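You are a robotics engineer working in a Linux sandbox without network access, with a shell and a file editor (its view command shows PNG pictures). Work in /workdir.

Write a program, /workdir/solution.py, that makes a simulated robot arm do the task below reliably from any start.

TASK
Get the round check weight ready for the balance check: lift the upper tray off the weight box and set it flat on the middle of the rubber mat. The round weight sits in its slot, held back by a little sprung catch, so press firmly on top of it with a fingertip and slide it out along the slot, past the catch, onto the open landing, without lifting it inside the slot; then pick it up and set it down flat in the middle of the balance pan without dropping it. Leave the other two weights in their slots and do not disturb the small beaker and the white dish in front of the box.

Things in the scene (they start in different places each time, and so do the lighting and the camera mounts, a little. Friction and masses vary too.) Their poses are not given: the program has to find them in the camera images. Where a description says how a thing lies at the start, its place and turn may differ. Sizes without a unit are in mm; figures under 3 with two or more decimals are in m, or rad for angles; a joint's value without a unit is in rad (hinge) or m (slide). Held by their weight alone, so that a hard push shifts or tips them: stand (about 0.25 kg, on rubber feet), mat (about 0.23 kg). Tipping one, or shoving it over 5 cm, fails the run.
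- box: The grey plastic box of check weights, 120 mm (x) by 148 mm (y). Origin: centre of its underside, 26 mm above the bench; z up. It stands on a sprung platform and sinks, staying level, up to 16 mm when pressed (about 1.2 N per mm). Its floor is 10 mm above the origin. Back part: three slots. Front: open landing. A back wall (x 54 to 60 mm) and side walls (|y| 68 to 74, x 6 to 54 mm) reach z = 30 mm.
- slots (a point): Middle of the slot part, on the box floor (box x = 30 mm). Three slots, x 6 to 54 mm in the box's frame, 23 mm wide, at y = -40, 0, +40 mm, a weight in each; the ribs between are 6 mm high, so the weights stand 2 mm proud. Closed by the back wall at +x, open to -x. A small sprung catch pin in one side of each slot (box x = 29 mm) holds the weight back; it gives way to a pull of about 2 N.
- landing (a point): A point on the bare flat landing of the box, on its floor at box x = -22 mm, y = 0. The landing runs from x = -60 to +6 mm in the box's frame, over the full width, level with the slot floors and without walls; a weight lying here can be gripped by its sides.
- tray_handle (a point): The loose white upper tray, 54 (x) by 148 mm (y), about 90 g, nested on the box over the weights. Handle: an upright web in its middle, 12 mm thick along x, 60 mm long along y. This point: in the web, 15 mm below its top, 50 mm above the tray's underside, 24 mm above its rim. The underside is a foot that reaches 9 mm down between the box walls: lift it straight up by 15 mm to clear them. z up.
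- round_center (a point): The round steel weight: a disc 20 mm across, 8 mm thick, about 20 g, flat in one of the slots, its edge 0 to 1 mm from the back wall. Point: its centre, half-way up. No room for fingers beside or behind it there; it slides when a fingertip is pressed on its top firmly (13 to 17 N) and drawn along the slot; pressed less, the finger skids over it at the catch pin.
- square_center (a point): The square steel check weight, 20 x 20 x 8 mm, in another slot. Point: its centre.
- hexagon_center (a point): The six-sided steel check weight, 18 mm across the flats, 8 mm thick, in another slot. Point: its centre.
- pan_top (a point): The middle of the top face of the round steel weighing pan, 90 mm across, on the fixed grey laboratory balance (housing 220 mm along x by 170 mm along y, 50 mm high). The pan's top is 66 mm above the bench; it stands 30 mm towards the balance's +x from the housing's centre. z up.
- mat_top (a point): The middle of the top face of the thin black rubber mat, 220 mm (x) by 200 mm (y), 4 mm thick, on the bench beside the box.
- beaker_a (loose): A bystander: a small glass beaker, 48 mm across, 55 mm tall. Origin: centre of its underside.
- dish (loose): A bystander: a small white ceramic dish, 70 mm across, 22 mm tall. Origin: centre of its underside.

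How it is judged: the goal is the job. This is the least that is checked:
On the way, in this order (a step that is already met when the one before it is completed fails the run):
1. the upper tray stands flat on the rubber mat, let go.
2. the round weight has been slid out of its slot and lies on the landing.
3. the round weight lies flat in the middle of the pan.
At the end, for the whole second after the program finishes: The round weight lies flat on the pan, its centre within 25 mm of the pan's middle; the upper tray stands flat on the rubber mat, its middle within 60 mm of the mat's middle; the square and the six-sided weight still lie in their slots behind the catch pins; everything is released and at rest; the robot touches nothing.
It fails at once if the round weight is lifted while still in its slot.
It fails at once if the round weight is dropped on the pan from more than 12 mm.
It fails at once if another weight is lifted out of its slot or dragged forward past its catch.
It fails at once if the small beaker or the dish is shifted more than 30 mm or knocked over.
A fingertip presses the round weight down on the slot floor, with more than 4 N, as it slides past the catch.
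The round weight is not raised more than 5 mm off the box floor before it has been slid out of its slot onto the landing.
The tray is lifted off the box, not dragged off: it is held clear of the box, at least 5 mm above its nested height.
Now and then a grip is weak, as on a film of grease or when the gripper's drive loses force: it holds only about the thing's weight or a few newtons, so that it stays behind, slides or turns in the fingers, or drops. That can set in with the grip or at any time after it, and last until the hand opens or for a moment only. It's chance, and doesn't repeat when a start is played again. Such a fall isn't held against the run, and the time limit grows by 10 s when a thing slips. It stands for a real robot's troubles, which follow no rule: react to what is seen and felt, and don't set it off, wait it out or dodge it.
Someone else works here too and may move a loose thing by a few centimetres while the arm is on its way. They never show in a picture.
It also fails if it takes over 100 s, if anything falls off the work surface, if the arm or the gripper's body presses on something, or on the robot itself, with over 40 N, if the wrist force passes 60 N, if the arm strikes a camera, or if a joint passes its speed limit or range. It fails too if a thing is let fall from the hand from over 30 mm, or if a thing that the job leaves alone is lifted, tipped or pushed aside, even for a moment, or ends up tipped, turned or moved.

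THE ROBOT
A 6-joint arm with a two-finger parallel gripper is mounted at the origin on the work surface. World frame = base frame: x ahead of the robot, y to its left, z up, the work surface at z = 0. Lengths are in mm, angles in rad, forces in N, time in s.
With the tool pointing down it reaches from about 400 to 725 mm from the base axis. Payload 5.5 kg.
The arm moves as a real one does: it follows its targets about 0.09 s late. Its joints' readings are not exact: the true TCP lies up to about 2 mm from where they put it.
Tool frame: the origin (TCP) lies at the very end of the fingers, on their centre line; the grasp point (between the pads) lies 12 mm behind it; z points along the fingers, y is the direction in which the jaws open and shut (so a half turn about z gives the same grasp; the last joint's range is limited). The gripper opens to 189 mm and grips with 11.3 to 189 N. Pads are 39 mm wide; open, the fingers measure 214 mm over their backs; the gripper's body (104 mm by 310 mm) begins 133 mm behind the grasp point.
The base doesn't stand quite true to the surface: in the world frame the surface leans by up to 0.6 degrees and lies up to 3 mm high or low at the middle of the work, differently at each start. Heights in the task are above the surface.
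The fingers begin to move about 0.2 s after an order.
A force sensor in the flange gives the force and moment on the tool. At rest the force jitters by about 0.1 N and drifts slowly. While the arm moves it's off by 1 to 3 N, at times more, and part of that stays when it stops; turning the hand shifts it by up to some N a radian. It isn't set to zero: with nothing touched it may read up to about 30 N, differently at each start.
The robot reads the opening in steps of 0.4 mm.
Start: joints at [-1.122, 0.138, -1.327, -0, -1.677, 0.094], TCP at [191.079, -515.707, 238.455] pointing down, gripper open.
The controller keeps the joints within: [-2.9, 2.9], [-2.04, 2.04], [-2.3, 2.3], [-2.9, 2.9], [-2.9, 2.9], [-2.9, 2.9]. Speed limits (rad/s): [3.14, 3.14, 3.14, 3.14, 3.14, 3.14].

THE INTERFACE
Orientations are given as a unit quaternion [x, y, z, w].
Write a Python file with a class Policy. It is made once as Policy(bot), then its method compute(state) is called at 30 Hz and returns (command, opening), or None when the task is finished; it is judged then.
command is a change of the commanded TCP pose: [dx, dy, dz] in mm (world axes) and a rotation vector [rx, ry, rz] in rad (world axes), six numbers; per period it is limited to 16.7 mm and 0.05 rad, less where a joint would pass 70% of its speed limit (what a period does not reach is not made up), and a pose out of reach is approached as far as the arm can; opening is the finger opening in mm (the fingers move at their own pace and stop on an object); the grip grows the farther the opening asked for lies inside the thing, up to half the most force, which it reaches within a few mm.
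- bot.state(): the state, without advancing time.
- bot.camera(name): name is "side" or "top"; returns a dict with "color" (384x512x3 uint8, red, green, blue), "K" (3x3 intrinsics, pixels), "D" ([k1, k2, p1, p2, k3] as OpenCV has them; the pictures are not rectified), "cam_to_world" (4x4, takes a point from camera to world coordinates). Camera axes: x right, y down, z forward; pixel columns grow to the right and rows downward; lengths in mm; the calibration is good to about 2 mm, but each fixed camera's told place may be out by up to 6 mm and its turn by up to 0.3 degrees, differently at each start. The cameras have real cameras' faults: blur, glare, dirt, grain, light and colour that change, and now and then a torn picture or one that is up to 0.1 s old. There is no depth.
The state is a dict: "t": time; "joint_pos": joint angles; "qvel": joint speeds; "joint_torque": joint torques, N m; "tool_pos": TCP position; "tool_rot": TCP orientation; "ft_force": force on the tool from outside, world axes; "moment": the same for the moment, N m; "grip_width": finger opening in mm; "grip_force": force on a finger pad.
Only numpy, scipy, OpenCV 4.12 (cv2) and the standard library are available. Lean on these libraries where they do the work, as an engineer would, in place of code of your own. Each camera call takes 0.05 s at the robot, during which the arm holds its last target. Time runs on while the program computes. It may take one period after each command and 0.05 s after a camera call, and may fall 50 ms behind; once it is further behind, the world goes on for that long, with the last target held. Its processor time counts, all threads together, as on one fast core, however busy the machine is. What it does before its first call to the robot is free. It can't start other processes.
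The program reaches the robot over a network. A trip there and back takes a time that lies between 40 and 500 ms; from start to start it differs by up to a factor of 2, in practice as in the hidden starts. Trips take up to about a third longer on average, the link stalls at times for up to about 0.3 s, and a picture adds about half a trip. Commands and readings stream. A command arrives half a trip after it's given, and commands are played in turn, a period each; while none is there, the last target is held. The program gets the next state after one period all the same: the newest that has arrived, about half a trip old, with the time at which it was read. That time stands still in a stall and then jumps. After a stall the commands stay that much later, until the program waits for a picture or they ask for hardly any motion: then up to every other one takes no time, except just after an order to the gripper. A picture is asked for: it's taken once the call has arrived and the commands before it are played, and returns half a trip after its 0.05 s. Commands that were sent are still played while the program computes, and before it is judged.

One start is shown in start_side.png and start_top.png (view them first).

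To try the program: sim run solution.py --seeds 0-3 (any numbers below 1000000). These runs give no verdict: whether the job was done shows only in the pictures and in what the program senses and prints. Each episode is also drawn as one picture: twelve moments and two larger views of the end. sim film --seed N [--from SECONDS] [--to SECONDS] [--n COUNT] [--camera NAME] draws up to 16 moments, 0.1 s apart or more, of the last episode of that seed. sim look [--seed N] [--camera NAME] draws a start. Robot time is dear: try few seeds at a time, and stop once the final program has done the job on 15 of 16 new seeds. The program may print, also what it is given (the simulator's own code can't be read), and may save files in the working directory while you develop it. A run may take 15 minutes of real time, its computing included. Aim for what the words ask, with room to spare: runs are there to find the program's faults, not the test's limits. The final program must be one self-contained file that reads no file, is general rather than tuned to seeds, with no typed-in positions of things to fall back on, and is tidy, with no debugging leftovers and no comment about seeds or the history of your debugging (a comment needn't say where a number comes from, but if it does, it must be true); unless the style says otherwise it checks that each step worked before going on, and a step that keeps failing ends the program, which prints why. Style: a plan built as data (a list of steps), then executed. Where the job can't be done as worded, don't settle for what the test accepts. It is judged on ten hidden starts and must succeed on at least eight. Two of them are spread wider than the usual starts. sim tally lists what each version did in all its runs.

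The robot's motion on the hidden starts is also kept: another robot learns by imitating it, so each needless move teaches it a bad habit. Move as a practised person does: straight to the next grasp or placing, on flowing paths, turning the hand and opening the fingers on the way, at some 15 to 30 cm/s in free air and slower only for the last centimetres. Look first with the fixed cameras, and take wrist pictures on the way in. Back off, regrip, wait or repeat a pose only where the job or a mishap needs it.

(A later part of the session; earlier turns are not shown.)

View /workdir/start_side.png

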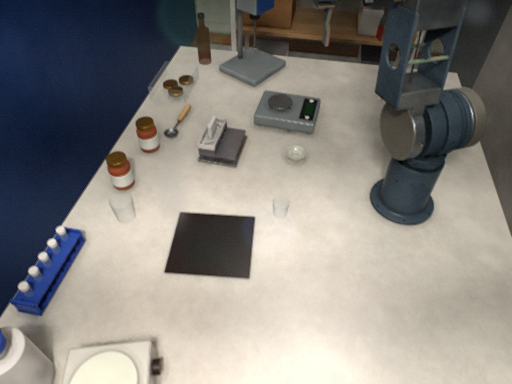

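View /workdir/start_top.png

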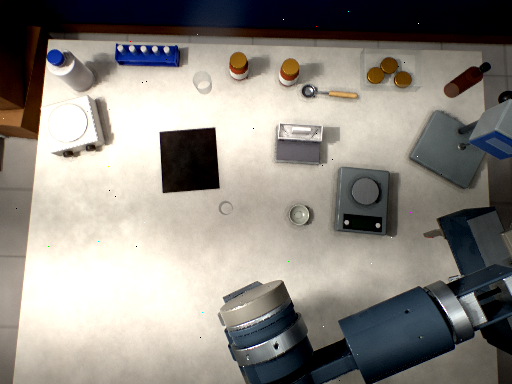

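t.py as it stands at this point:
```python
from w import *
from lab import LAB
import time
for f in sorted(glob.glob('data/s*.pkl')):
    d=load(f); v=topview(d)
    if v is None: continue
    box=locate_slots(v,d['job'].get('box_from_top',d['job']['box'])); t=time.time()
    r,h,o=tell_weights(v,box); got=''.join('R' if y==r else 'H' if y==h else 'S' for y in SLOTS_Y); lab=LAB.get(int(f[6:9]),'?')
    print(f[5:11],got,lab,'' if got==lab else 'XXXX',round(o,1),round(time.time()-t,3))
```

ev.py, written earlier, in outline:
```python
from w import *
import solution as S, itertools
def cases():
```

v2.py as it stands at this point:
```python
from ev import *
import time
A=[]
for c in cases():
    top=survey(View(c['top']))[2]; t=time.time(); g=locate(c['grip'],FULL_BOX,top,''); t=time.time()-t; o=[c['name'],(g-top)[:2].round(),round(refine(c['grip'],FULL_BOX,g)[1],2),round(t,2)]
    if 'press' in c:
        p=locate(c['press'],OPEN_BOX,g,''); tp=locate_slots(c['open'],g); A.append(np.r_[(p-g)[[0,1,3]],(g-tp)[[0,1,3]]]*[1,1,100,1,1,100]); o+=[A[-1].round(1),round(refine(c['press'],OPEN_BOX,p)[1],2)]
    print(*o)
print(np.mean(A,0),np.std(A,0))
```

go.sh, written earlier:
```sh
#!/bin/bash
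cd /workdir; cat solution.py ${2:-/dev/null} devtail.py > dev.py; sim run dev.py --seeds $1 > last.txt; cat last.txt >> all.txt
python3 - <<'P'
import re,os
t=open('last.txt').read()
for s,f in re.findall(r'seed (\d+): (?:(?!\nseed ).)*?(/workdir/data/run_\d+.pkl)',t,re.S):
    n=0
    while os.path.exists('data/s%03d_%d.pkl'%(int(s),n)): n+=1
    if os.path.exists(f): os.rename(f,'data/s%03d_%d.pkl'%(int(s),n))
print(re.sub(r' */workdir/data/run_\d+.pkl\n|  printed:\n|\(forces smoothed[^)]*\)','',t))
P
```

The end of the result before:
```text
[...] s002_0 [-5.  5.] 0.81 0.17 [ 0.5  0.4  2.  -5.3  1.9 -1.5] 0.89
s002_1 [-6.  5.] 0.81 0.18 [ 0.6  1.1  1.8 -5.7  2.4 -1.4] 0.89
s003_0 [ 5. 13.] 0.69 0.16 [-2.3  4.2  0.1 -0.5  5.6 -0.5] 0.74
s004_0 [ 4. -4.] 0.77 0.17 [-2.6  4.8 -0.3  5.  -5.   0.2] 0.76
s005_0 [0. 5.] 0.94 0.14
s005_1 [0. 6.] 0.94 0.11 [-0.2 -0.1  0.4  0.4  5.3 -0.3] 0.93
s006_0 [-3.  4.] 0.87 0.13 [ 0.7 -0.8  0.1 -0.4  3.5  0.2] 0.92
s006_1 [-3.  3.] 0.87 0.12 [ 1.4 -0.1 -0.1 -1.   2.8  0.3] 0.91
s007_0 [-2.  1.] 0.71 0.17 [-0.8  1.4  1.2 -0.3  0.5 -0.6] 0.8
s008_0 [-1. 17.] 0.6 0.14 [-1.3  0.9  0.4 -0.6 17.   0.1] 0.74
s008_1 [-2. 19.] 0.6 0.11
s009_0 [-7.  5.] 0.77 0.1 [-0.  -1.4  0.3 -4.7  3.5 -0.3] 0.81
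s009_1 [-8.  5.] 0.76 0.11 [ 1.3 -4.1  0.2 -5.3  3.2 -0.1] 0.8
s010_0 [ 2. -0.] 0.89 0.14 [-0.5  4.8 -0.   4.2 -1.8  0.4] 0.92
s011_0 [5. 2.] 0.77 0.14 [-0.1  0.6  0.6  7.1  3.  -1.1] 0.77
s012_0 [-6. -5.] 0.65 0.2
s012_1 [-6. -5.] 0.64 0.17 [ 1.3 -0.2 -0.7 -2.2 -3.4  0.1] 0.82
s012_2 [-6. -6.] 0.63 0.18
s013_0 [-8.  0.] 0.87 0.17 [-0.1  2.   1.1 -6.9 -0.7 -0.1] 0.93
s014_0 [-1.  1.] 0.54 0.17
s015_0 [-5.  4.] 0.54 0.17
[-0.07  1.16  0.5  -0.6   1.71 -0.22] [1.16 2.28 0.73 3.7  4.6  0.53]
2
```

```bash
cd /workdir; python3 t.py | grep XXXX; cat > v2.py <<'E'
from ev import *
d=load('data/s008_0.pkl'); ims=[]
g=np.array([494,1,0,.2])
for p in pics(d,'grip_tray','side')+pics(d,'press_weight','side')[:1]+pics(d,'press_weight','side')[3:4]:
    h=hp(p[3]); sh=pad_shift(View(p[2]),h,p[3]['grip_width']); v=View(p[2],sh); print(sh,h)
    ims.append(overlay(v,finger_model(p[3]['grip_width'],True),h,10,33))
p=pics(d,'grip_tray','side')[0]; v=View(p[2],pad_shift(View(p[2]),hp(p[3]),46))
for y in (-2,5,11): ims.append(overlay(v,FULL_BOX,np.array([493.5,y,0,.2]),10,33))
grid(ims,3)
for st,p,o in d['log']:
    if st['t']>11 and st['grip_force']>.3: print(round(st['t'],2),st['tool_pos'],round(st['grip_force'],1),st['moment'])
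E
python3 v2.py
```

View /workdir/pics/a.png

```text
s012_1 SRH ? XXXX 5.0 0.036
s013_0 HRS ? XXXX 4.1 0.022
[ 1.19 -3.19] [526.47  -0.44 130.24   0.2 ]
[ 0.94 -3.31] [523.37  47.64  73.26   0.19]
[ 0.81 -2.31] [521.37  36.55  72.31   0.24]
14.6 [518.67  60.87  56.42] 2.4 [0.16 0.01 0.01]
14.64 [518.69  60.99  54.46] 3.0 [-0.85  0.03  0.04]
14.68 [518.7   61.01  52.87] 4.0 [-0.92  0.09  0.05]
14.71 [518.71  61.02  51.27] 4.9 [-0.84  0.24  0.04]
14.75 [518.73  61.02  49.29] 6.0 [-0.74  0.44  0.05]
14.75 [518.73  61.02  49.29] 6.0 [-0.74  0.44  0.05]
14.75 [518.73  61.02  49.29] 6.0 [-0.74  0.44  0.05]
14.85 [518.72  61.02  46.73] 6.6 [-0.66  0.4   0.06]
14.88 [518.72  61.02  46.73] 6.7 [-0.66  0.43  0.06]
14.91 [518.74  61.02  46.75] 6.7 [-0.67  0.5   0.06]
14.93 [518.73  61.02  46.74] 6.7 [-0.67  0.47  0.05]
14.97 [518.73  61.02  46.74] 6.7 [-0.66  0.47  0.06]
15.0 [518.56  60.99  46.77] 6.7 [-0.16 -1.24 -0.  ]
15.05 [517.43  60.79  47.48] 5.5 [ 1.02 -1.58 -0.06]
15.08 [516.39  60.56  49.32] 3.9 [ 0.79 -1.2  -0.04]
15.11 [515.67  60.4   51.22] 2.6 [ 0.57 -0.9  -0.01]
15.15 [514.72  60.19  54.8 ] 0.4 [ 0.14 -0.3  -0.01]
16.51 [518.46  60.78  54.94] 2.9 [ 1.34 -0.23 -0.04]
16.52 [518.49  60.75  54.01] 3.5 [ 1.41  0.   -0.03]
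16.56 [518.47  60.66  52.17] 4.5 [ 1.69 -0.1  -0.05]
16.62 [518.5   60.62  49.19] 6.1 [ 2.15  0.17 -0.05]
16.63 [518.51  60.61  48.38] 6.6 [ 2.21  0.26 -0.04]
16.68 [518.5   60.62  46.25] 7.5 [ 2.31  0.28 -0.06]
16.71 [518.5   60.62  45.68] 7.5 [ 2.33  0.23 -0.06]
16.74 [518.5   60.61  45.49] 7.4 [ 2.33  0.27 -0.04]
16.78 [518.5   60.61  45.5 ] 7.4 [ 2.3   0.32 -0.05]
16.8 [518.51  60.62  45.51] 7.4 [ 2.28  0.37 -0.03]
16.84 [518.32  60.57  45.53] 7.4 [ 2.46 -1.18 -0.09]
16.88 [517.42  60.32  45.74] 6.9 [ 1.58 -1.7  -0.09]
16.91 [516.19  59.98  47.02] 5.5 [ 1.19 -1.42 -0.06]
16.95 [514.87  59.61  50.05] 3.2 [ 0.74 -0.95 -0.03]
16.98 [514.3   59.44  52.18] 2.0 [ 0.51 -0.71 -0.01]
17.01 [513.7   59.25  54.99] 0.4 [ 0.13 -0.31 -0.  ]
18.73 [523.14  37.09  55.6 ] 2.3 [ 0.7  -0.53  0.02]
18.75 [523.19  37.04  54.28] 3.1 [ 0.99 -0.29  0.05]
18.79 [523.2   37.03  52.13] 4.3 [ 1.15 -0.36  0.05]
18.82 [523.21  37.03  50.47] 5.2 [ 1.18 -0.28  0.06]
18.84 [523.22  37.03  49.67] 5.6 [ 1.2  -0.23  0.07]
18.88 [523.25  37.03  47.73] 6.6 [ 1.23 -0.17  0.05]
18.92 [523.24  37.03  46.67] 6.8 [ 1.25 -0.24  0.06]
18.94 [523.23  37.03  46.34] 6.8 [ 1.25 -0.27  0.05]
18.98 [523.24  37.03  46.33] 6.8 [ 1.26 -0.2   0.05]
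19.02 [523.24  37.03  46.33] 6.7 [ 1.25 -0.18  0.06]
19.06 [523.06  37.    46.35] 6.6 [ 1.58 -1.73  0.03]
19.09 [522.19  36.83  46.54] 5.2 [ 0.95 -2.03 -0.01]
20.76 [520.3   44.43  55.4 ] 1.6 [-0.41 -0.69 -0.02]
```

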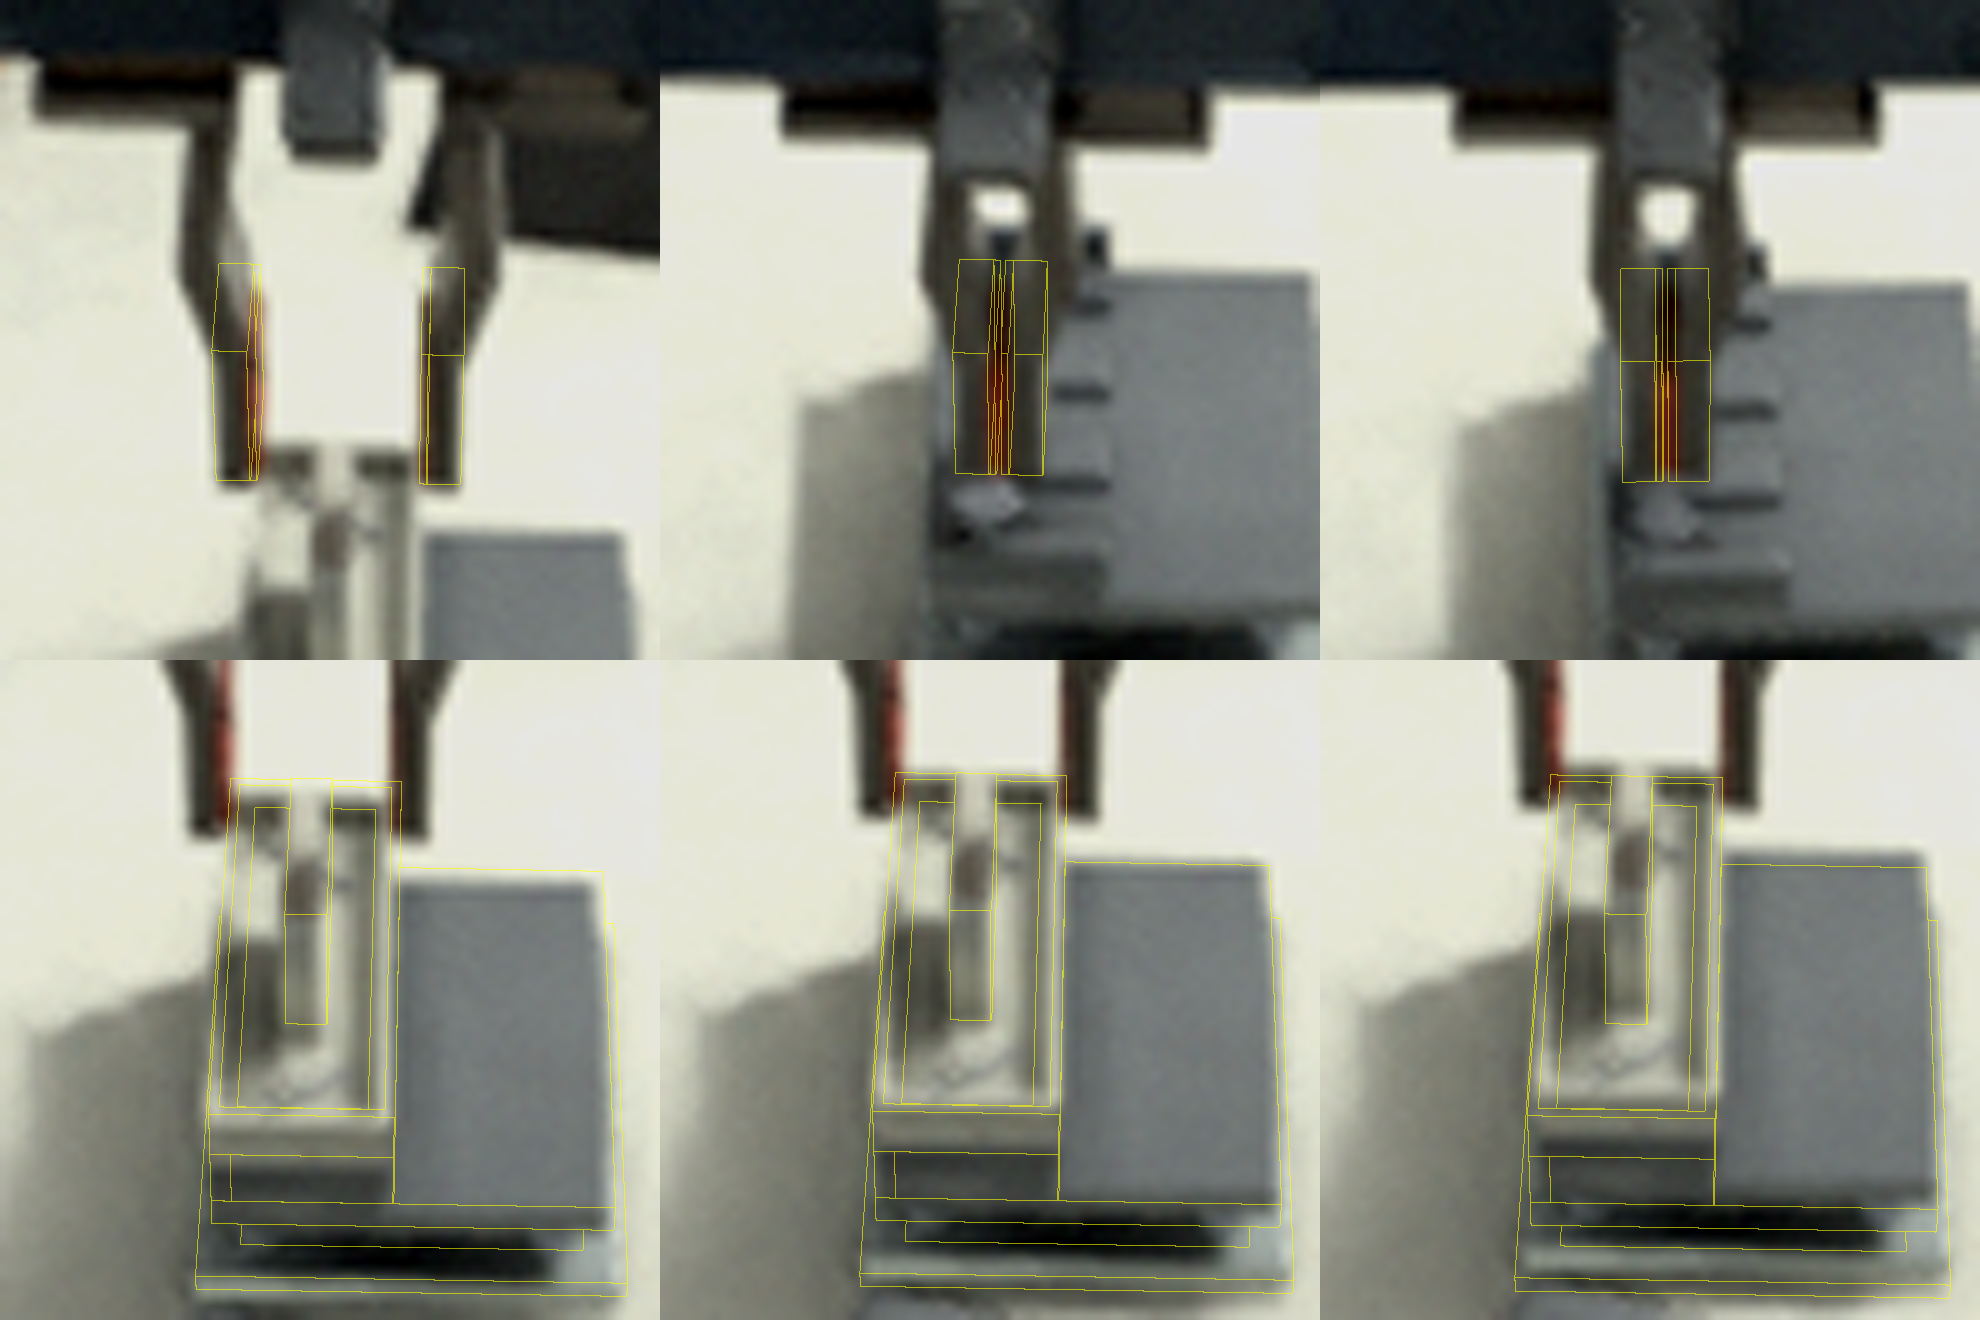

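```bash
cd /workdir; cat > v2.py <<'E'
from ev import *
import time
def make(scale,plate,power,sig=.9):
  def refine(view, model, pose, rounds=6):
    corner, size = view.window(model, pose, 5)
    seen = band_pass((crop(view.grey, corner, size)/100)**power*100, 0.7).ravel()
    steps = np.array([[1.0, 0, 0, 0], [0, 1.0, 0, 0], [0, 0, 0, 0.015]])
    clear = cv2.erode(crop(view.clear, corner, size), np.ones((3, 3))).ravel() > 0.5
    weights = np.ones_like(seen)
    for _ in range(rounds):
        cov=view.coverage(model, pose, corner, size)
        faces = band_pass(cov, sig).reshape(len(seen), -1)
        tr=np.ones_like(seen)
        if model in (FULL_BOX,OPEN_BOX): tr=1-(1-plate)*np.clip(2*blur(cov[...,1:7].sum(2),1.),0,1).ravel()
        near = clear & (np.abs(faces).sum(axis=1) > 0.02)
        w=weights*tr
        shades = solve(faces[near], seen[near], w[near])
        change = np.dstack([view.draw(model, pose + step, corner, size, shades) - view.draw(model, pose - step, corner, size, shades) for step in steps]) / 2
        columns = np.c_[faces, band_pass(change, sig).reshape(len(seen), -1)]
        fit = solve(columns[near], seen[near], w[near])
        misfit = seen - columns @ fit
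        weights = 1 / (1 + (misfit / (scale * np.median(np.abs(misfit[near])) + 0.1)) ** 2)
        pose = pose + np.clip(1.3 * fit[-3:], -3, 3) @ steps
    w=weights*tr
    return pose, 1 - np.sum((w * misfit ** 2)[near]) / (np.sum((w * seen ** 2)[near]) + 1e-9)
  return refine
C=[];seen=set()
for c in cases():
    if 'press' in c and c['name'][:4] not in seen: seen.add(c['name'][:4]); C.append(c); c['t']=survey(View(c['top']))[2]; c['tp']=locate_slots(c['open'],c['t']); c['press'].K[:2,2]+=c['grip_sh']-c['press_sh']
for cfg in [(3,1,1),(6,1,1),(3,.2,1),(6,.2,1),(6,.05,1),(6,.2,1.5),(6,.2,.6),(12,.2,1)]:
    S.refine=make(*cfg); A=[]
    for c in C:
        g=locate(c['grip'],FULL_BOX,c['t'],''); p=locate(c['press'],OPEN_BOX,c['t'],''); A.append(np.r_[(p-g)[[0,1,3]],(g-c['tp'])[[0,1,3]],(p-c['tp'])[[0,1,3]]]*([1,1,100]*3))
    A=np.array(A); print(cfg,'mean',A.mean(0).round(1),'sd',A.std(0).round(1)); print('     gy',A[:,4].round(),'py',A[:,7].round())
E
OMP_NUM_THREADS=1 python3 v2.py
```

```text
(3, 1, 1) mean [-1.   0.6  0.4 -0.1  1.9 -0.2 -1.2  2.6  0.3] sd [1.  0.7 0.7 3.8 5.2 1.  4.  5.3 0.8]
     gy [-1. -1.  3.  6. -5.  5.  4.  0. 17.  3. -2.  3. -4. -1.] py [-0.  0.  4.  7. -4.  6.  3.  1. 18.  5. -2.  2. -4.  0.]
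(6, 1, 1) mean [-0.9  0.5  0.5 -0.2  2.  -0.3 -1.1  2.6  0.3] sd [1.  0.8 0.7 3.8 5.2 1.  4.1 5.3 0.8]
     gy [-1. -1.  2.  6. -5.  5.  3.  0. 17.  3. -2.  3. -3. -1.] py [-0.  0.  4.  7. -4.  6.  3.  1. 18.  5. -2.  3. -4.  0.]
(3, 0.2, 1) mean [-1.2  0.5  0.5 -0.1  1.5 -0.3 -1.2  2.   0.2] sd [1.2 1.2 1.  3.7 4.4 1.1 3.6 3.8 0.7]
     gy [-1. -1.  3.  5. -5.  6.  4.  0. 12.  1. -2.  4. -4. -1.] py [-0.  0.  4.  6. -4.  6.  3.  1.  9.  4. -2.  5. -4.  0.]
(6, 0.2, 1) mean [-1.1  0.6  0.6 -0.1  1.4 -0.3 -1.1  2.   0.3] sd [1.2 1.3 0.9 3.7 4.4 1.1 3.7 3.8 0.7]
     gy [-1. -1.  2.  5. -5.  6.  4.  0. 12.  1. -2.  4. -4. -1.] py [-1.  0.  4.  6. -4.  6.  3.  1.  9.  4. -2.  5. -4.  0.]
(6, 0.05, 1) mean [-1.2  0.6  0.6 -0.   1.4 -0.3 -1.2  2.   0.3] sd [1.2 1.4 1.  3.7 4.4 1.1 3.5 3.8 0.9]
     gy [-2. -1.  2.  5. -5.  6.  4.  0. 12.  1. -2.  4. -4. -1.] py [-1.  0.  4.  6. -4.  6.  3.  1.  9.  4. -2.  5. -4.  0.]
(6, 0.2, 1.5) mean [-1.   0.9  0.7 -0.1  1.2 -0.3 -1.1  2.1  0.4] sd [1.  1.3 0.9 3.9 4.3 1.  3.6 3.9 0.9]
     gy [-2. -1.  2.  5. -5.  6.  3. -0. 12.  1. -2.  3. -4. -1.] py [-0.  0.  3.  7. -4.  6.  3.  1. 10.  4. -2.  5. -4. -0.]
(6, 0.2, 0.6) mean [-1.2  0.8  0.5 -0.   1.7 -0.3 -1.3  2.5  0.2] sd [1.2 1.2 1.  3.7 4.5 1.2 3.5 5.1 0.8]
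     gy [-1. -1.  3.  6. -4.  6.  4.  0. 13.  1. -2.  4. -4. -1.] py [-1.  1.  4.  6. -4.  6.  3.  1. 17.  4. -2.  5. -4.  0.]
(12, 0.2, 1) mean [-1.3  0.9  0.7 -0.1  1.5 -0.4 -1.3  2.4  0.3] sd [1.  1.1 0.9 3.7 4.4 1.2 3.5 4.8 0.8]
     gy [-1. -1.  3.  5. -5.  6.  4.  0. 12.  1. -2.  4. -4. -1.] py [-0.  0.  4.  6. -4.  6.  3.  1. 15.  4. -2.  5. -4. -0.]
```

```bash
cd /workdir && cat -n solution.py | sed -n 1,520p
```

```bash
cd /workdir && cat -n solution.py | sed -n 520,1100p
```

```bash
cd /workdir && cat v2.py; cat go.sh; cat devtail.py; cat inject.py; cat i1.py i2.py; sim tally
```

```text
     1	"""Move the upper tray to the mat, slide the round check weight out of its slot and set it on the balance pan.
     2	
     3	Things are found by fitting simple solid models to the pictures. The red finger pads tie the side camera to the
     4	arm, and heights are felt. The job itself is the list PLAN at the end, which Policy executes.
     5	Lengths are in mm. A pose is (x, y, z, yaw); the hand always points down and its yaw is the direction of its jaws.
     6	"""
     7	from collections import Counter, deque, namedtuple
     8	from contextlib import suppress
     9	from itertools import chain, product
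    10	
    11	import cv2
    12	import numpy as np
    13	from scipy.ndimage import map_coordinates, uniform_filter1d
    14	from scipy.optimize import least_squares
    15	from scipy.spatial.transform import Rotation
    16	from scipy.special import ndtr
    17	from scipy.stats import theilslopes
    18	
    19	PERIOD = 1 / 30
    20	MAX_TRIES = 4
    21	
    22	# The things; heights are above the bench.
    23	FLOOR_Z, WALL_Z, HOUSING_Z, PAN_Z, MAT_Z = 36.0, 56.0, 50.0, 66.0, 4.0
    24	TRAY_X, TRAY_Z, HANDLE_TOP, HANDLE_WIDTH = 33.0, 47.0, 65.0, 12.0
    25	SLOTS_Y = (-40.0, 0.0, 40.0)
    26	WEIGHT_X, WEIGHT_WIDTH, WEIGHT_HEIGHT = 43.5, 20.0, 8.0
    27	PAN_X = 30.0
    28	BOX_SPRING = 1.2
    29	
    30	# How they are handled.
    31	TRAY_GRIP_Z = 38.0      # fingertips above the tray's underside
    32	WEIGHT_GRIP_Z = 2.0     # fingertips above the weight's underside
    33	PRESS_X = 37.0          # middle of the shut fingertips in the box's frame, clear of the back wall
    34	LANDING_X = -29.0       # where the weight is left, with room for a finger between it and the ribs
    35	PRESS_FORCE = 15.7
    36	PROBE_LENGTH = 12.0     # a weight drawn this far rides on the catch pin but has not passed it
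    37	SURE = 4.5              # log odds from which the pictures alone decide which weight is the round one
    38	CARRY_Z = 106.0         # at this height a tray in the fingers passes over the beaker
    39	SAFE_Z = 135.0          # at this height the fingers pass over everything
    40	FAST = 280.0
    41	ACCELERATION = 700.0
    42	
    43	# A thing's width, the openings that hold it firmly and lightly, and how far it gives per newton.
    44	Grip = namedtuple("Grip", "width firm light give")
    45	TRAY_GRIP = Grip(12.0, 8.0, 11.7, 0.003)
    46	WEIGHT_GRIP = Grip(20.0, 16.0, 18.9, 0.042)
    47	
    48	
    49	class Mishap(Exception):
    50	    """A step did not work."""
    51	
    52	
    53	# ---------------------------------------------------------------- solid models
    54	
    55	
    56	def rectangle(x0, x1, y0, y1):
    57	    return np.array([[x0, y0], [x1, y0], [x1, y1], [x0, y1]], float)
    58	
    59	
    60	def polygon(radius, corners, x=0.0, y=0.0):
    61	    angles = np.pi / 2 + np.arange(corners) * 2 * np.pi / corners
    62	    return np.c_[x + radius * np.cos(angles), y + radius * np.sin(angles)]
    63	
    64	
    65	def place(pose, points):
    66	    """Points of a thing's own frame, in the world."""
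    67	    c, s = np.cos(pose[3]), np.sin(pose[3])
    68	    return np.asarray(points, float) @ np.array([[c, s, 0], [-s, c, 0], [0, 0, 1]]) + pose[:3]
    69	
    70	
    71	def pose_at(pose, x, y, z):
    72	    return np.r_[place(pose, (x, y, z)), pose[3]]
    73	
    74	
    75	def local(pose, points):
    76	    """Points of the world, in a thing's own frame."""
    77	    return place(np.r_[0, 0, 0, -pose[3]], points - pose[:3])
    78	
    79	
    80	def raised(pose, height):
    81	    return pose + [0, 0, height, 0]
    82	
    83	
    84	def at_height(pose, z):
    85	    return np.r_[pose[:2], z, pose[3]]
    86	
    87	
    88	def apart(a, b):
    89	    """The distance between two poses or points, seen from above."""
    90	    return np.hypot(a[0] - b[0], a[1] - b[1])
    91	
    92	
    93	def distance_to(pose, half_x, half_y, points):
    94	    """How far points lie outside a rectangle about the pose; negative inside it."""
    95	    return (np.abs(local(pose, points)[..., :2]) - [half_x, half_y]).max(axis=-1)
    96	
    97	
    98	def least_yaw(pose):
    99	    """The furthest the hand can turn to the right at this place, for the last joint's range."""
   100	    return np.arctan2(pose[1], pose[0]) - 1.1
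   101	
   102	
   103	class Model:
   104	    """Upright prisms (outline, bottom, top, rough grey level), listed from the hindmost to the foremost.
   105	
   106	    A glossy prism has two grey levels, and the model then has two looks.
   107	    """
   108	
   109	    def __init__(self, prisms, background=1.0):
   110	        self.faces, shades, points = [], [np.full(2, background)], []
   111	        for outline, bottom, top, shade in prisms:
   112	            n, first = len(outline), len(points)
   113	            points += [(x, y, z) for z in (bottom, top) for x, y in outline]
   114	            for i in range(n if top > bottom else 0):
   115	                if n == 4 or i == 0:
   116	                    shades.append(0.8 * np.full(2, shade))
   117	                j = (i + 1) % n
   118	                self.faces.append((first + np.array([i, j, j + n, i + n]), len(shades) - 1))
   119	            shades.append(np.full(2, shade))
   120	            self.faces.append((first + n + np.arange(n), len(shades) - 1))
   121	        self.points = np.array(points)
   122	        self.looks = np.unique(np.array(shades, np.float32).T, axis=0)
   123	        self.corners = np.array([face[:3] for face, _ in self.faces])
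   124	
   125	
   126	def tray_prisms(x, z):
   127	    return [(rectangle(x - 27, x + 27, -74, 74), z + 9, z + 26, 1.1),
   128	            (rectangle(x - 24, x + 24, -71, 71), z + 26, z + 26, 0.65),
   129	            (rectangle(x - 19, x + 19, -66, 66), z + 21, z + 21, 0.9),
   130	            (rectangle(x - 6, x + 6, -30, 30), z + 20, z + HANDLE_TOP, 1.15)]
   131	
   132	
   133	def finger_model(width, seen_from_ahead):
   134	    """The fingertips with the jaws along x; only the sides of the red pads are bright."""
   135	    pad, finger, back = width / 2 + np.array([0.7, 2.7, 12.5])
   136	    spans = [(-back, -finger, 0.0), (-finger, -pad, 1.0), (pad, finger, 1.0), (finger, back, 0.0)]
   137	    prisms = []
   138	    for x0, x1, red in spans if seen_from_ahead else spans[::-1]:
   139	        outline = rectangle(x0, x1, -19.5, 19.5)
   140	        prisms += [(outline, 0, 49, red), (outline, 49, 49, 0.0)]
   141	    return Model(prisms, background=0.0)
   142	
   143	
   144	STAND = [(rectangle(-65, 65, -79, 79), 2, 8, (0.3, 0.9)), (rectangle(-52, 52, -66, 66), 8, 8, 0.15),
   145	         (rectangle(-60, 60, -74, 74), 26, FLOOR_Z, 0.4)]
   146	WALLS = [(outline, FLOOR_Z, WALL_Z, 0.38)
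   147	         for outline in (rectangle(6, 54, -74, -68), rectangle(54, 60, -74, 74), rectangle(6, 54, 68, 74))]
   148	SLOTS = [(rectangle(6, 54, -68, 68), FLOOR_Z, FLOOR_Z, 0.28)] + [
   149	    (rectangle(6, 54, y0, y1), FLOOR_Z, FLOOR_Z + 6, 0.42) for y0, y1 in ((-68, -51.5), (-28.5, -11.5), (11.5, 28.5), (51.5, 68))]
   150	WEIGHT_TOP = FLOOR_Z + WEIGHT_HEIGHT
   151	WEIGHTS = [(polygon(10, 12, WEIGHT_X, y), WEIGHT_TOP, WEIGHT_TOP, 0.5) for y in SLOTS_Y]
   152	
   153	FULL_BOX = Model(STAND + WALLS + tray_prisms(TRAY_X, TRAY_Z))
   154	OPEN_BOX = Model(STAND + WALLS[:2] + SLOTS + WEIGHTS + WALLS[2:])
   155	SLOT_PART = Model([(rectangle(-10, 60, -74, 74), FLOOR_Z, FLOOR_Z, 0.42)] + WALLS[:2] + SLOTS + WEIGHTS + WALLS[2:], 0.4)
   156	SLOT_AREA = Model([(rectangle(-5, 55, -62, 62), WEIGHT_TOP, WEIGHT_TOP, 1.0)])
   157	TRAY = Model(tray_prisms(0, 0), background=(0.4, 1.0))
   158	MAT = Model([(rectangle(-110, 110, -100, 100), MAT_Z, MAT_Z, 0.05)])
   159	BALANCE = Model([(rectangle(-110, 110, -85, 85), 6, 48, 0.45), (rectangle(-99, -49, -65, 65), 51, 51, 0.08),
   160	                 (polygon(45, 20, PAN_X), PAN_Z - 5, PAN_Z, 0.6)])
   161	
   162	
   163	# ---------------------------------------------------------------- vision
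   164	
   165	
   166	class View:
   167	    """A picture with its calibration; `shift` corrects the calibration, in pixels."""
   168	
   169	    def __init__(self, shot, shift=(0.0, 0.0)):
   170	        self.color = shot["color"].astype(np.float32)
   171	        self.grey = cv2.transform(self.color, np.full((1, 3), 1 / 3))
   172	        self.clear = np.ones_like(self.grey)
   173	        self.K = np.array(shot["K"], float)
   174	        self.K[:2, 2] += shift
   175	        self.D = np.asarray(shot["D"], float)
   176	        to_world = np.asarray(shot["cam_to_world"], float)
   177	        self.rotation, self.eye = to_world[:3, :3], to_world[:3, 3]
   178	
   179	    def project(self, points):
   180	        local = (np.reshape(points, (-1, 3)) - self.eye) @ self.rotation
   181	        return cv2.projectPoints(local, np.zeros(3), np.zeros(3), self.K, self.D)[0][:, 0]
   182	
   183	    def on_plane(self, pixels, z):
   184	        """Where the rays through one or more pixels reach the height z."""
   185	        flat = cv2.undistortPoints(np.reshape(pixels, (-1, 1, 2)).astype(float), self.K, self.D)[:, 0]
   186	        rays = np.c_[flat, np.ones(len(flat))] @ self.rotation.T
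   187	        return np.squeeze(self.eye + rays * (z - self.eye[2]) / rays[:, 2:])
   188	
   189	    def ignore(self, points):
   190	        """Leave the part of the picture that these points span out of all later fits."""
   191	        cv2.fillConvexPoly(self.clear, cv2.convexHull(np.round(self.project(points)).astype(np.int32)), 0.0)
   192	
   193	    def ignore_hand(self, hand, width):
   194	        for side in (-1, 1):
   195	            self.ignore(place(hand, list(product(side * (width / 2 + np.array([-2, 17])), (-22, 22), (-3, 50)))))
   196	            self.ignore(place(hand, list(product(side * (width / 2 + np.array([0, 28])), (-22, 22), (55, 145)))))
   197	        self.ignore(place(hand, list(product((-20, 20), (-85, 85), (135, 200)))))
   198	        self.ignore(place(hand, list(product((-156, 156), (-48, 48), (152, 300)))))
   199	
   200	    def window(self, model, pose, margin):
   201	        """Corner and size of the part of the picture that holds the model."""
   202	        pixels = self.project(place(pose, model.points))
   203	        corner = np.floor(pixels.min(axis=0)).astype(int) - margin
   204	        return corner, np.ceil(pixels.max(axis=0)).astype(int) + margin + 1 - corner
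   205	
   206	    def labels(self, model, pose, corner, size, fine):
   207	        """Which face is seen where, at `fine` times the picture's resolution."""
   208	        pixels = (self.project(place(pose, model.points)) - corner + 0.5) * fine - 0.5
   209	        a, b, c = pixels[model.corners].transpose(1, 0, 2)
   210	        facing = (b - a)[:, 0] * (c - b)[:, 1] < (b - a)[:, 1] * (c - b)[:, 0]
   211	        fixed = np.round(pixels * 16).astype(np.int32)
   212	        image = np.zeros((size[1] * fine, size[0] * fine), np.uint8)
   213	        for (face, label), seen in zip(model.faces, facing):
   214	            if seen:
   215	                cv2.fillConvexPoly(image, fixed[face], label, shift=4)
   216	        return image
   217	
   218	    def draw(self, model, pose, corner, size, shades, fine=4):
   219	        table = np.zeros(256, np.float32)
   220	        table[:len(shades)] = shades
   221	        image = cv2.LUT(self.labels(model, pose, corner, size, fine), table)
   222	        return cv2.resize(image, tuple(size), interpolation=cv2.INTER_AREA)
   223	
   224	    def coverage(self, model, pose, corner, size, fine=4):
   225	        """The share of each pixel that each face covers."""
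   226	        labels, n = self.labels(model, pose, corner, size, fine), model.looks.shape[1]
   227	        pixel = (np.arange(labels.shape[0]) // fine * size[0])[:, None] + np.arange(labels.shape[1]) // fine
   228	        counts = np.bincount((pixel * n + labels).ravel(), minlength=size[0] * size[1] * n)
   229	        return counts.reshape(size[1], size[0], n).astype(np.float32) / fine ** 2
   230	
   231	
   232	def crop(image, corner, size):
   233	    return cv2.getRectSubPix(image, (int(size[0]), int(size[1])), tuple(corner + (size - 1) / 2))
   234	
   235	
   236	def blur(image, sigma):
   237	    return cv2.GaussianBlur(image, (0, 0), sigma)
   238	
   239	
   240	def slopes(image, sigma):
   241	    smooth = blur(image, sigma)
   242	    return np.dstack([cv2.Sobel(smooth, cv2.CV_32F, 1, 0), cv2.Sobel(smooth, cv2.CV_32F, 0, 1)]) / 8
   243	
   244	
   245	def band_pass(image, sigma):
   246	    smooth = blur(image, sigma)
   247	    return smooth - blur(smooth, 2.0)
   248	
   249	
   250	def solve(columns, values, weights):
   251	    weighted = columns.T * weights
   252	    return np.linalg.solve(weighted @ columns + 0.02 * np.eye(columns.shape[1]), weighted @ values)
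   253	
   254	
   255	def edge_channels(slope, soften):
   256	    """Edge directions with their sign (two channels) and without it (two more), weak edges counting less."""
   257	    size = np.linalg.norm(slope, axis=2) + 1e-9
   258	    x, y = slope[..., 0] / size, slope[..., 1] / size
   259	    return np.dstack([0.6 * x, 0.6 * y, 0.8 * (x * x - y * y), 1.6 * x * y]) * (size / (size + soften))[..., None]
   260	
   261	
   262	def search(view, model, pose, reach, turns, sigma=1.0):
   263	    """The pose, within `reach` pixels and the given turns, whose edges match best; and its score from 0 to 1."""
   264	    corner, size = view.window(model, pose, 4 + int(30 * np.abs(turns).max()))
   265	    reach = np.broadcast_to(reach, 2)
   266	    slope = slopes(np.log(crop(view.grey, corner - reach, size + 2 * reach) + 15), sigma)
   267	    field = edge_channels(slope, 0.008 + 2 * np.median(np.linalg.norm(slope, axis=2)))
   268	    field *= crop(view.clear, corner - reach, size + 2 * reach)[..., None]
   269	    found = []
   270	    for turn, shades in product(turns, model.looks):
   271	        drawn = view.draw(model, pose + [0, 0, 0, turn], corner, size, shades, 2)
   272	        template = edge_channels(slopes(drawn, sigma), 0.1)
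   273	        scores = cv2.matchTemplate(field, template / np.linalg.norm(template, axis=2).sum(), cv2.TM_CCORR)
   274	        _, score, _, at = cv2.minMaxLoc(scores)
   275	        found.append((score, turn, at))
   276	    score, turn, at = max(found)
   277	    middle = place(pose, model.points).mean(axis=0)
   278	    moved = view.on_plane(view.project(middle)[0] + at - reach, middle[2]) - middle
   279	    return pose + np.r_[moved, turn], score
   280	
   281	
   282	def refine(view, model, pose, rounds=6):
   283	    """Robust Gauss-Newton fit of x, y and yaw, each face taking the grey level that suits it best.
   284	
   285	    Returns the pose and the share of the picture's edges that it explains.
   286	    """
   287	    corner, size = view.window(model, pose, 5)
   288	    seen = band_pass(crop(view.grey, corner, size), 0.7).ravel()
   289	    steps = np.array([[1.0, 0, 0, 0], [0, 1.0, 0, 0], [0, 0, 0, 0.015]])
   290	    clear = cv2.erode(crop(view.clear, corner, size), np.ones((3, 3))).ravel() > 0.5
   291	    weights = np.ones_like(seen)
   292	    for _ in range(rounds):
   293	        faces = band_pass(view.coverage(model, pose, corner, size), 0.9).reshape(len(seen), -1)
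   294	        near = clear & (np.abs(faces).sum(axis=1) > 0.02)
   295	        shades = solve(faces[near], seen[near], weights[near])
   296	        change = np.dstack([view.draw(model, pose + step, corner, size, shades)
   297	                            - view.draw(model, pose - step, corner, size, shades) for step in steps]) / 2
   298	        columns = np.c_[faces, band_pass(change, 0.9).reshape(len(seen), -1)]
   299	        fit = solve(columns[near], seen[near], weights[near])
   300	        misfit = seen - columns @ fit
   301	        weights = 1 / (1 + (misfit / (3 * np.median(np.abs(misfit[near])) + 0.1)) ** 2)
   302	        pose = pose + np.clip(1.3 * fit[-3:], -3, 3) @ steps
   303	    return pose, 1 - np.sum((weights * misfit ** 2)[near]) / (np.sum((weights * seen ** 2)[near]) + 1e-9)
   304	
   305	
   306	def locate(view, model, guess, name, reach=22):
   307	    """The pose of a thing that lies within a few centimetres of the guess."""
   308	    found, _ = search(view, model, guess, reach, np.radians([-12, -8, -4, 0, 4, 8, 12]))
   309	    starts = [found, guess] if apart(found, guess) > 4 else [found]
   310	    if np.hypot(*(view.eye - found[:3])[:2]) > 0.7 * view.eye[2]:   # a slanting view has false fits along its line of sight
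   311	        starts += [found + [0, way, 0, 0] for way in (-9, 9)]
   312	    pose, _ = max((refine(view, model, start, rounds=3) for start in starts), key=lambda fit: fit[1])
   313	    pose, explained = refine(view, model, pose, rounds=3)
   314	    if explained < 0.2:
   315	        raise Mishap(f"the {name} is not to be seen (match {explained:.2f})")
   316	    return pose
   317	
   318	
   319	def survey(view):
   320	    """The poses of the mat, the balance and the box, searched for all over the arm's reach in the top view."""
   321	    poses = []
   322	    middle_of_reach = np.array([560.0, 0, 0, 0])
   323	    for name, model in (("mat", MAT), ("balance", BALANCE), ("box", FULL_BOX)):
   324	        pose, _ = search(view, model, middle_of_reach, (155, 60), np.radians(np.arange(-42, 43, 7)), 1.5)
   325	        poses.append(locate(view, model, pose, name, reach=6))
   326	        view.ignore(place(poses[-1], model.points))
   327	    return poses
   328	
   329	
   330	def pad_shift(view, hand, width):
   331	    """By how many pixels the red pads appear off the place where the arm has them."""
   332	    model = finger_model(width, (view.eye - hand[:3])[:2] @ [np.cos(hand[3]), np.sin(hand[3])] > 0)
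   333	    corner, size = view.window(model, hand, 3)
   334	    reach, zoom = 8, 8
   335	    red, green, blue = cv2.split(crop(view.color.astype(np.uint8), corner - reach, size + 2 * reach).astype(np.float32))
   336	    redness = np.maximum(red - np.maximum(green, blue) - np.abs(green - blue), 0)
   337	    template = blur(view.draw(model, hand, corner, size, model.looks[0]), 1.1)
   338	    scores = cv2.matchTemplate(blur(redness, 0.7), template, cv2.TM_CCOEFF_NORMED)
   339	    _, score, _, at = cv2.minMaxLoc(cv2.resize(scores, None, fx=zoom, fy=zoom, interpolation=cv2.INTER_LANCZOS4))
   340	    return (np.array(at) + 0.5) / zoom - 0.5 - reach if score > 0.6 else None
   341	
   342	
   343	def locate_slots(view, guess):
   344	    """The box's pose from the top, fitted to its ribs and weights alone."""
   345	    box = locate(view, OPEN_BOX, guess, "open box")
   346	    if abs(box[3] - guess[3]) < 0.06:
   347	        box[3] = (box[3] + guess[3]) / 2
   348	    corner, size = view.window(SLOT_PART, box, 0)
   349	    reach, zoom = 4, 8
   350	    mask = (view.labels(SLOT_AREA, box, corner, size, 1) > 0).astype(np.float32)
   351	    template = blur(view.draw(SLOT_PART, box, corner, size, SLOT_PART.looks[0]), 0.7)
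   352	    seen = np.log(blur(crop(view.grey, corner - reach, size + 2 * reach), 0.5) + 15)
   353	    scores = cv2.matchTemplate(seen, template, cv2.TM_CCOEFF_NORMED, mask=mask)
   354	    at = cv2.minMaxLoc(cv2.resize(scores, None, fx=zoom, fy=zoom, interpolation=cv2.INTER_LANCZOS4))[3]
   355	    middle = place(box, (WEIGHT_X, 0, WEIGHT_TOP))
   356	    moved = view.on_plane(view.project(middle)[0] + (np.array(at) + 0.5) / zoom - 0.5 - reach, WEIGHT_TOP) - middle
   357	    return box + np.r_[moved, 0]
   358	
   359	
   360	def find_tray(view, before, near, box, mat):
   361	    """The pose of a tray that has been dropped near the given place since the earlier view."""
   362	    change = band_pass(np.log(view.grey + 15) - np.log(before.grey + 15), 0.7)
   363	    activity = np.sqrt(blur(change ** 2, 2.5))
   364	    view.clear *= np.clip(activity / (0.005 + 1.5 * np.median(activity)) - 1, 0, 1)
   365	    if distance_to(box, 60, 74, near[:3]) > 20:
   366	        view.ignore(place(box, FULL_BOX.points))
   367	    tray, _ = search(view, TRAY, at_height(near, 0), 40, np.radians(np.arange(-48, 49, 8)))
   368	    if distance_to(box, 60, 74, tray[:3]) < 0:
   369	        height = TRAY_Z if local(box, tray[:3])[0] > -15 else FLOOR_Z
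   370	    else:
   371	        height = MAT_Z if distance_to(mat, 110, 100, tray[:3]) < 0 else 0.0
   372	    return locate(view, TRAY, at_height(tray, height), "tray", reach=8)
   373	
   374	
   375	def roundness(image, radius):
   376	    """How evenly the image steps up or down all round a circle about each pixel."""
   377	    smooth, angles = blur(image, 0.7), np.arange(12) * np.pi / 6
   378	    size = image.shape[::-1]
   379	
   380	    def moved(r, a):
   381	        shift = np.float32([[1, 0, -r * np.cos(a)], [0, 1, -r * np.sin(a)]])
   382	        return cv2.warpAffine(smooth, shift, size, borderMode=cv2.BORDER_REPLICATE)
   383	    steps = np.array([moved(radius - 1.1, a) - moved(radius + 1.1, a) for a in angles])
   384	    return np.abs(steps.mean(axis=0)) - 0.6 * steps.std(axis=0)
   385	
   386	
   387	def find_loose_weight(view, before, box, balance, near):
   388	    """The middle of the underside of a disc that has turned up near a place since the earlier view, or None."""
   389	    now = np.log(view.grey + 15)
   390	    change = now - np.log(before.grey + 15)
   391	    scores = np.max([np.minimum(roundness(now, r), roundness(change, r)) for r in (3.0, 4.0)], axis=0)
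   392	    broad = blur(change, 4)
   393	    scores[np.abs(broad - np.median(broad)) > 0.7] = 0      # the arm has moved there
   394	    pixels = np.argwhere((scores > 0.04) & (scores == cv2.dilate(scores, np.ones((5, 5)))))[:, ::-1]
   395	    best, best_score = None, 0.04
   396	    for pixel in pixels:
   397	        spot = underside(view, pixel, box, balance)
   398	        x, y, _ = local(box, spot)
   399	        on_rim = -6 < distance_to(box, 60, 74, spot) < 12
   400	        in_slots = 24 < x < 66 and abs(y) < 78
   401	        towards_mat = y * np.sign(local(box, balance[:3])[1]) < -90
   402	        score = scores[pixel[1], pixel[0]] * np.exp(-(apart(spot, near) / 200) ** 2)
   403	        if score > best_score and not (on_rim or in_slots or towards_mat):
   404	            best, best_score = spot, score
   405	    print("disc score", best_score, len(pixels))
   406	    return best
   407	
   408	
   409	def underside(view, pixel, box, balance):
   410	    """The point under a weight whose top is seen at this pixel, on whatever it lies on there."""
   411	    pan, housing, floor, bench = (np.r_[view.on_plane(pixel, z + WEIGHT_HEIGHT)[:2], z] for z in (PAN_Z, HOUSING_Z, FLOOR_Z, 0))
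   412	    if apart(pan, pose_at(balance, PAN_X, 0, 0)) < 45:
   413	        return pan
   414	    if distance_to(balance, 110, 85, housing) < 0:
   415	        return housing
   416	    return floor if distance_to(box, 60, 74, floor) < 0 else bench
   417	
   418	
   419	def weight_along_slot(view, box, slot_y):
   420	    """The x, in the box's frame, of the weight that lies in the given slot."""
   421	    xs = np.arange(20, WEIGHT_X + 0.1, 0.5)
   422	    pixels = view.project(place(box, np.c_[xs, np.full_like(xs, slot_y), np.full_like(xs, WEIGHT_TOP)]))
   423	    return xs[map_coordinates(roundness(np.log(view.grey + 15), 3.0), pixels.T[::-1], order=1).argmax()]
   424	
   425	
   426	def jaw_direction(spot, box, balance):
   427	    """The yaw at which the open fingers keep best clear of whatever stands higher than the spot."""
   428	    footprint = np.array([(x, y, 0) for x in (-32, -20, 20, 32) for y in (-19.5, 0, 19.5)])
   429	
   430	    def clearance(yaw):
   431	        points = place(np.r_[spot, yaw], footprint)
   432	        gaps = [distance_to(pose_at(box, 33, 0, 0), 27, 74, points)]
   433	        if spot[2] < PAN_Z:
   434	            gaps.append(np.linalg.norm((points - place(balance, (PAN_X, 0, 0)))[:, :2], axis=1) - 45)
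   435	        if spot[2] < HOUSING_Z:
   436	            gaps.append(distance_to(balance, 110, 85, points))
   437	        if spot[2] < FLOOR_Z:
   438	            gaps.append(distance_to(box, 66, 80, points))
   439	        return min(np.min(gaps), 10) - 0.5 * abs(yaw)
   440	    yaw = max(np.arange(max(least_yaw(spot), -1.45), 1.45, 0.1), key=clearance)
   441	    if clearance(yaw) < -3:
   442	        raise Mishap("there is no room for the fingers beside the round weight")
   443	    return yaw
   444	
   445	
   446	Look = namedtuple("Look", "x radius squareness blotchiness")
   447	
   448	
   449	def look_of_weight(x, y, grey):
   450	    """Fit a disc and a square to the pixels of one slot, given at x, y from the slot's line in the weights' top plane."""
   451	    edge = 1.5
   452	    level = np.median(grey[np.hypot(x - WEIGHT_X, y) < 7.5])
   453	    contrast = max(level - np.percentile(grey, 10), 1.0)
   454	    without_glints = np.minimum(grey, level + 0.15 * contrast) / contrast
   455	    wall = ndtr((x - 54) / edge)
   456	    ribs = [ndtr((side * y - 11.5) / edge) * (1 - wall) for side in (-1, 1)]
   457	    slot_floor = ndtr((31 - x) / edge) * ndtr((11.5 - np.abs(y)) / edge)
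   458	
   459	    def misfit(shape, power):
   460	        distance = (np.abs(x - shape[0]) ** power + np.abs(y - shape[1]) ** power) ** (1 / power)
   461	        columns = np.column_stack([np.ones_like(x), wall, *ribs, slot_floor, ndtr((shape[2] - distance) / edge)])
   462	        return without_glints - columns @ np.linalg.lstsq(columns, without_glints, rcond=None)[0]
   463	
   464	    disc, square = (least_squares(misfit, [WEIGHT_X, 0, 9.3], args=(power,), max_nfev=20) for power in (2, 6))
   465	    inside = ndtr((6.8 - np.hypot(x - disc.x[0], y - disc.x[1])) / 0.7) + 1e-6
   466	    even = np.polyval(np.polyfit(x, grey, 1, w=np.sqrt(inside)), x)
   467	    blotchiness = np.sqrt(np.average((grey - even) ** 2, weights=inside)) / contrast
   468	    return Look(disc.x[0], disc.x[2], np.log(disc.cost / square.cost), blotchiness)
   469	
   470	
   471	def tell_weights(view, box):
   472	    """The y of the round and of the six-sided weight's slot, and the log odds that they are this way round.
   473	
   474	    The six-sided weight looks smaller than the round one, its top gleams unevenly, and it tends to lie off its place.
   475	    """
   476	    corner, size = view.window(SLOT_AREA, box, 3)
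   477	    pixels = np.mgrid[:size[0], :size[1]].reshape(2, -1).T + corner
   478	    x, y, _ = local(box, view.on_plane(pixels, WEIGHT_TOP)).T
   479	    grey, looks = view.grey[pixels[:, 1], pixels[:, 0]], {}
   480	    for slot in SLOTS_Y:
   481	        own = (x > 29) & (x < 56.5) & (np.abs(y - slot) < 15)
   482	        looks[slot] = look_of_weight(x[own], y[own] - slot, grey[own])
   483	    del looks[max(looks, key=lambda slot: looks[slot].squareness + 0.3 * looks[slot].radius)]
   484	    scores = {slot: 4 * look.radius - 3 * np.log(look.blotchiness + 0.03) - 2 * abs(look.x - WEIGHT_X)
   485	              for slot, look in looks.items()}
   486	    six_sided, round_one = sorted(scores, key=scores.get)
   487	    return round_one, six_sided, scores[round_one] - scores[six_sided]
   488	
   489	
   490	def odds_from_drag(way, drag):
   491	    """The log odds of a disc against a flat side, from how the drag (a moment in N m) changes along the catch pin."""
   492	    moving = np.diff(way, prepend=way[0]) > 0.15
   493	    way, drag = way[moving], drag[moving]
   494	    before_pin = (way > 1) & (way < 4.5)
   495	    if not before_pin.any():
   496	        return 0.0
   497	    on_pin = np.flatnonzero((way > 3) & (drag > np.median(drag[before_pin]) + 0.15))[1:]
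   498	    if len(on_pin) < 3:
   499	        return 0.0
   500	    slope = theilslopes(drag[on_pin], way[on_pin])[0]
   501	    return np.clip((-slope - 0.018) / 0.003, -SURE - 1, SURE + 1)
   502	
   503	
   504	# ---------------------------------------------------------------- motion
   505	
   506	
   507	def rounded_path(poses, radius):
   508	    """Closely spaced poses along the given ones, with the corners rounded; a turn counts as 250 mm a radian."""
   509	    scale = np.array([1, 1, 1, 250.0])
   510	    points = np.array(poses) * scale
   511	    u = np.linspace(0, 1, 40)[:, None]
   512	    pieces = [points[:1]]
   513	    for before, corner, after in zip(points, points[1:], points[2:]):
   514	        a, b = (corner + (end - corner) * min(0.5, radius / (np.linalg.norm(end - corner) + 1e-6)) for end in (before, after))
   515	        pieces.append((1 - u) ** 2 * a + 2 * u * (1 - u) * corner + u ** 2 * b)
   516	    points = np.vstack(pieces + [points[-1:]])
   517	    length = np.r_[0, np.cumsum(np.linalg.norm(np.diff(points, axis=0), axis=1) + 1e-6)]
   518	    even = np.linspace(0, length[-1], int(length[-1]) + 5)
   519	    return np.column_stack([np.interp(even, length, column) for column in points.T]), even[1], scale
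   520
```

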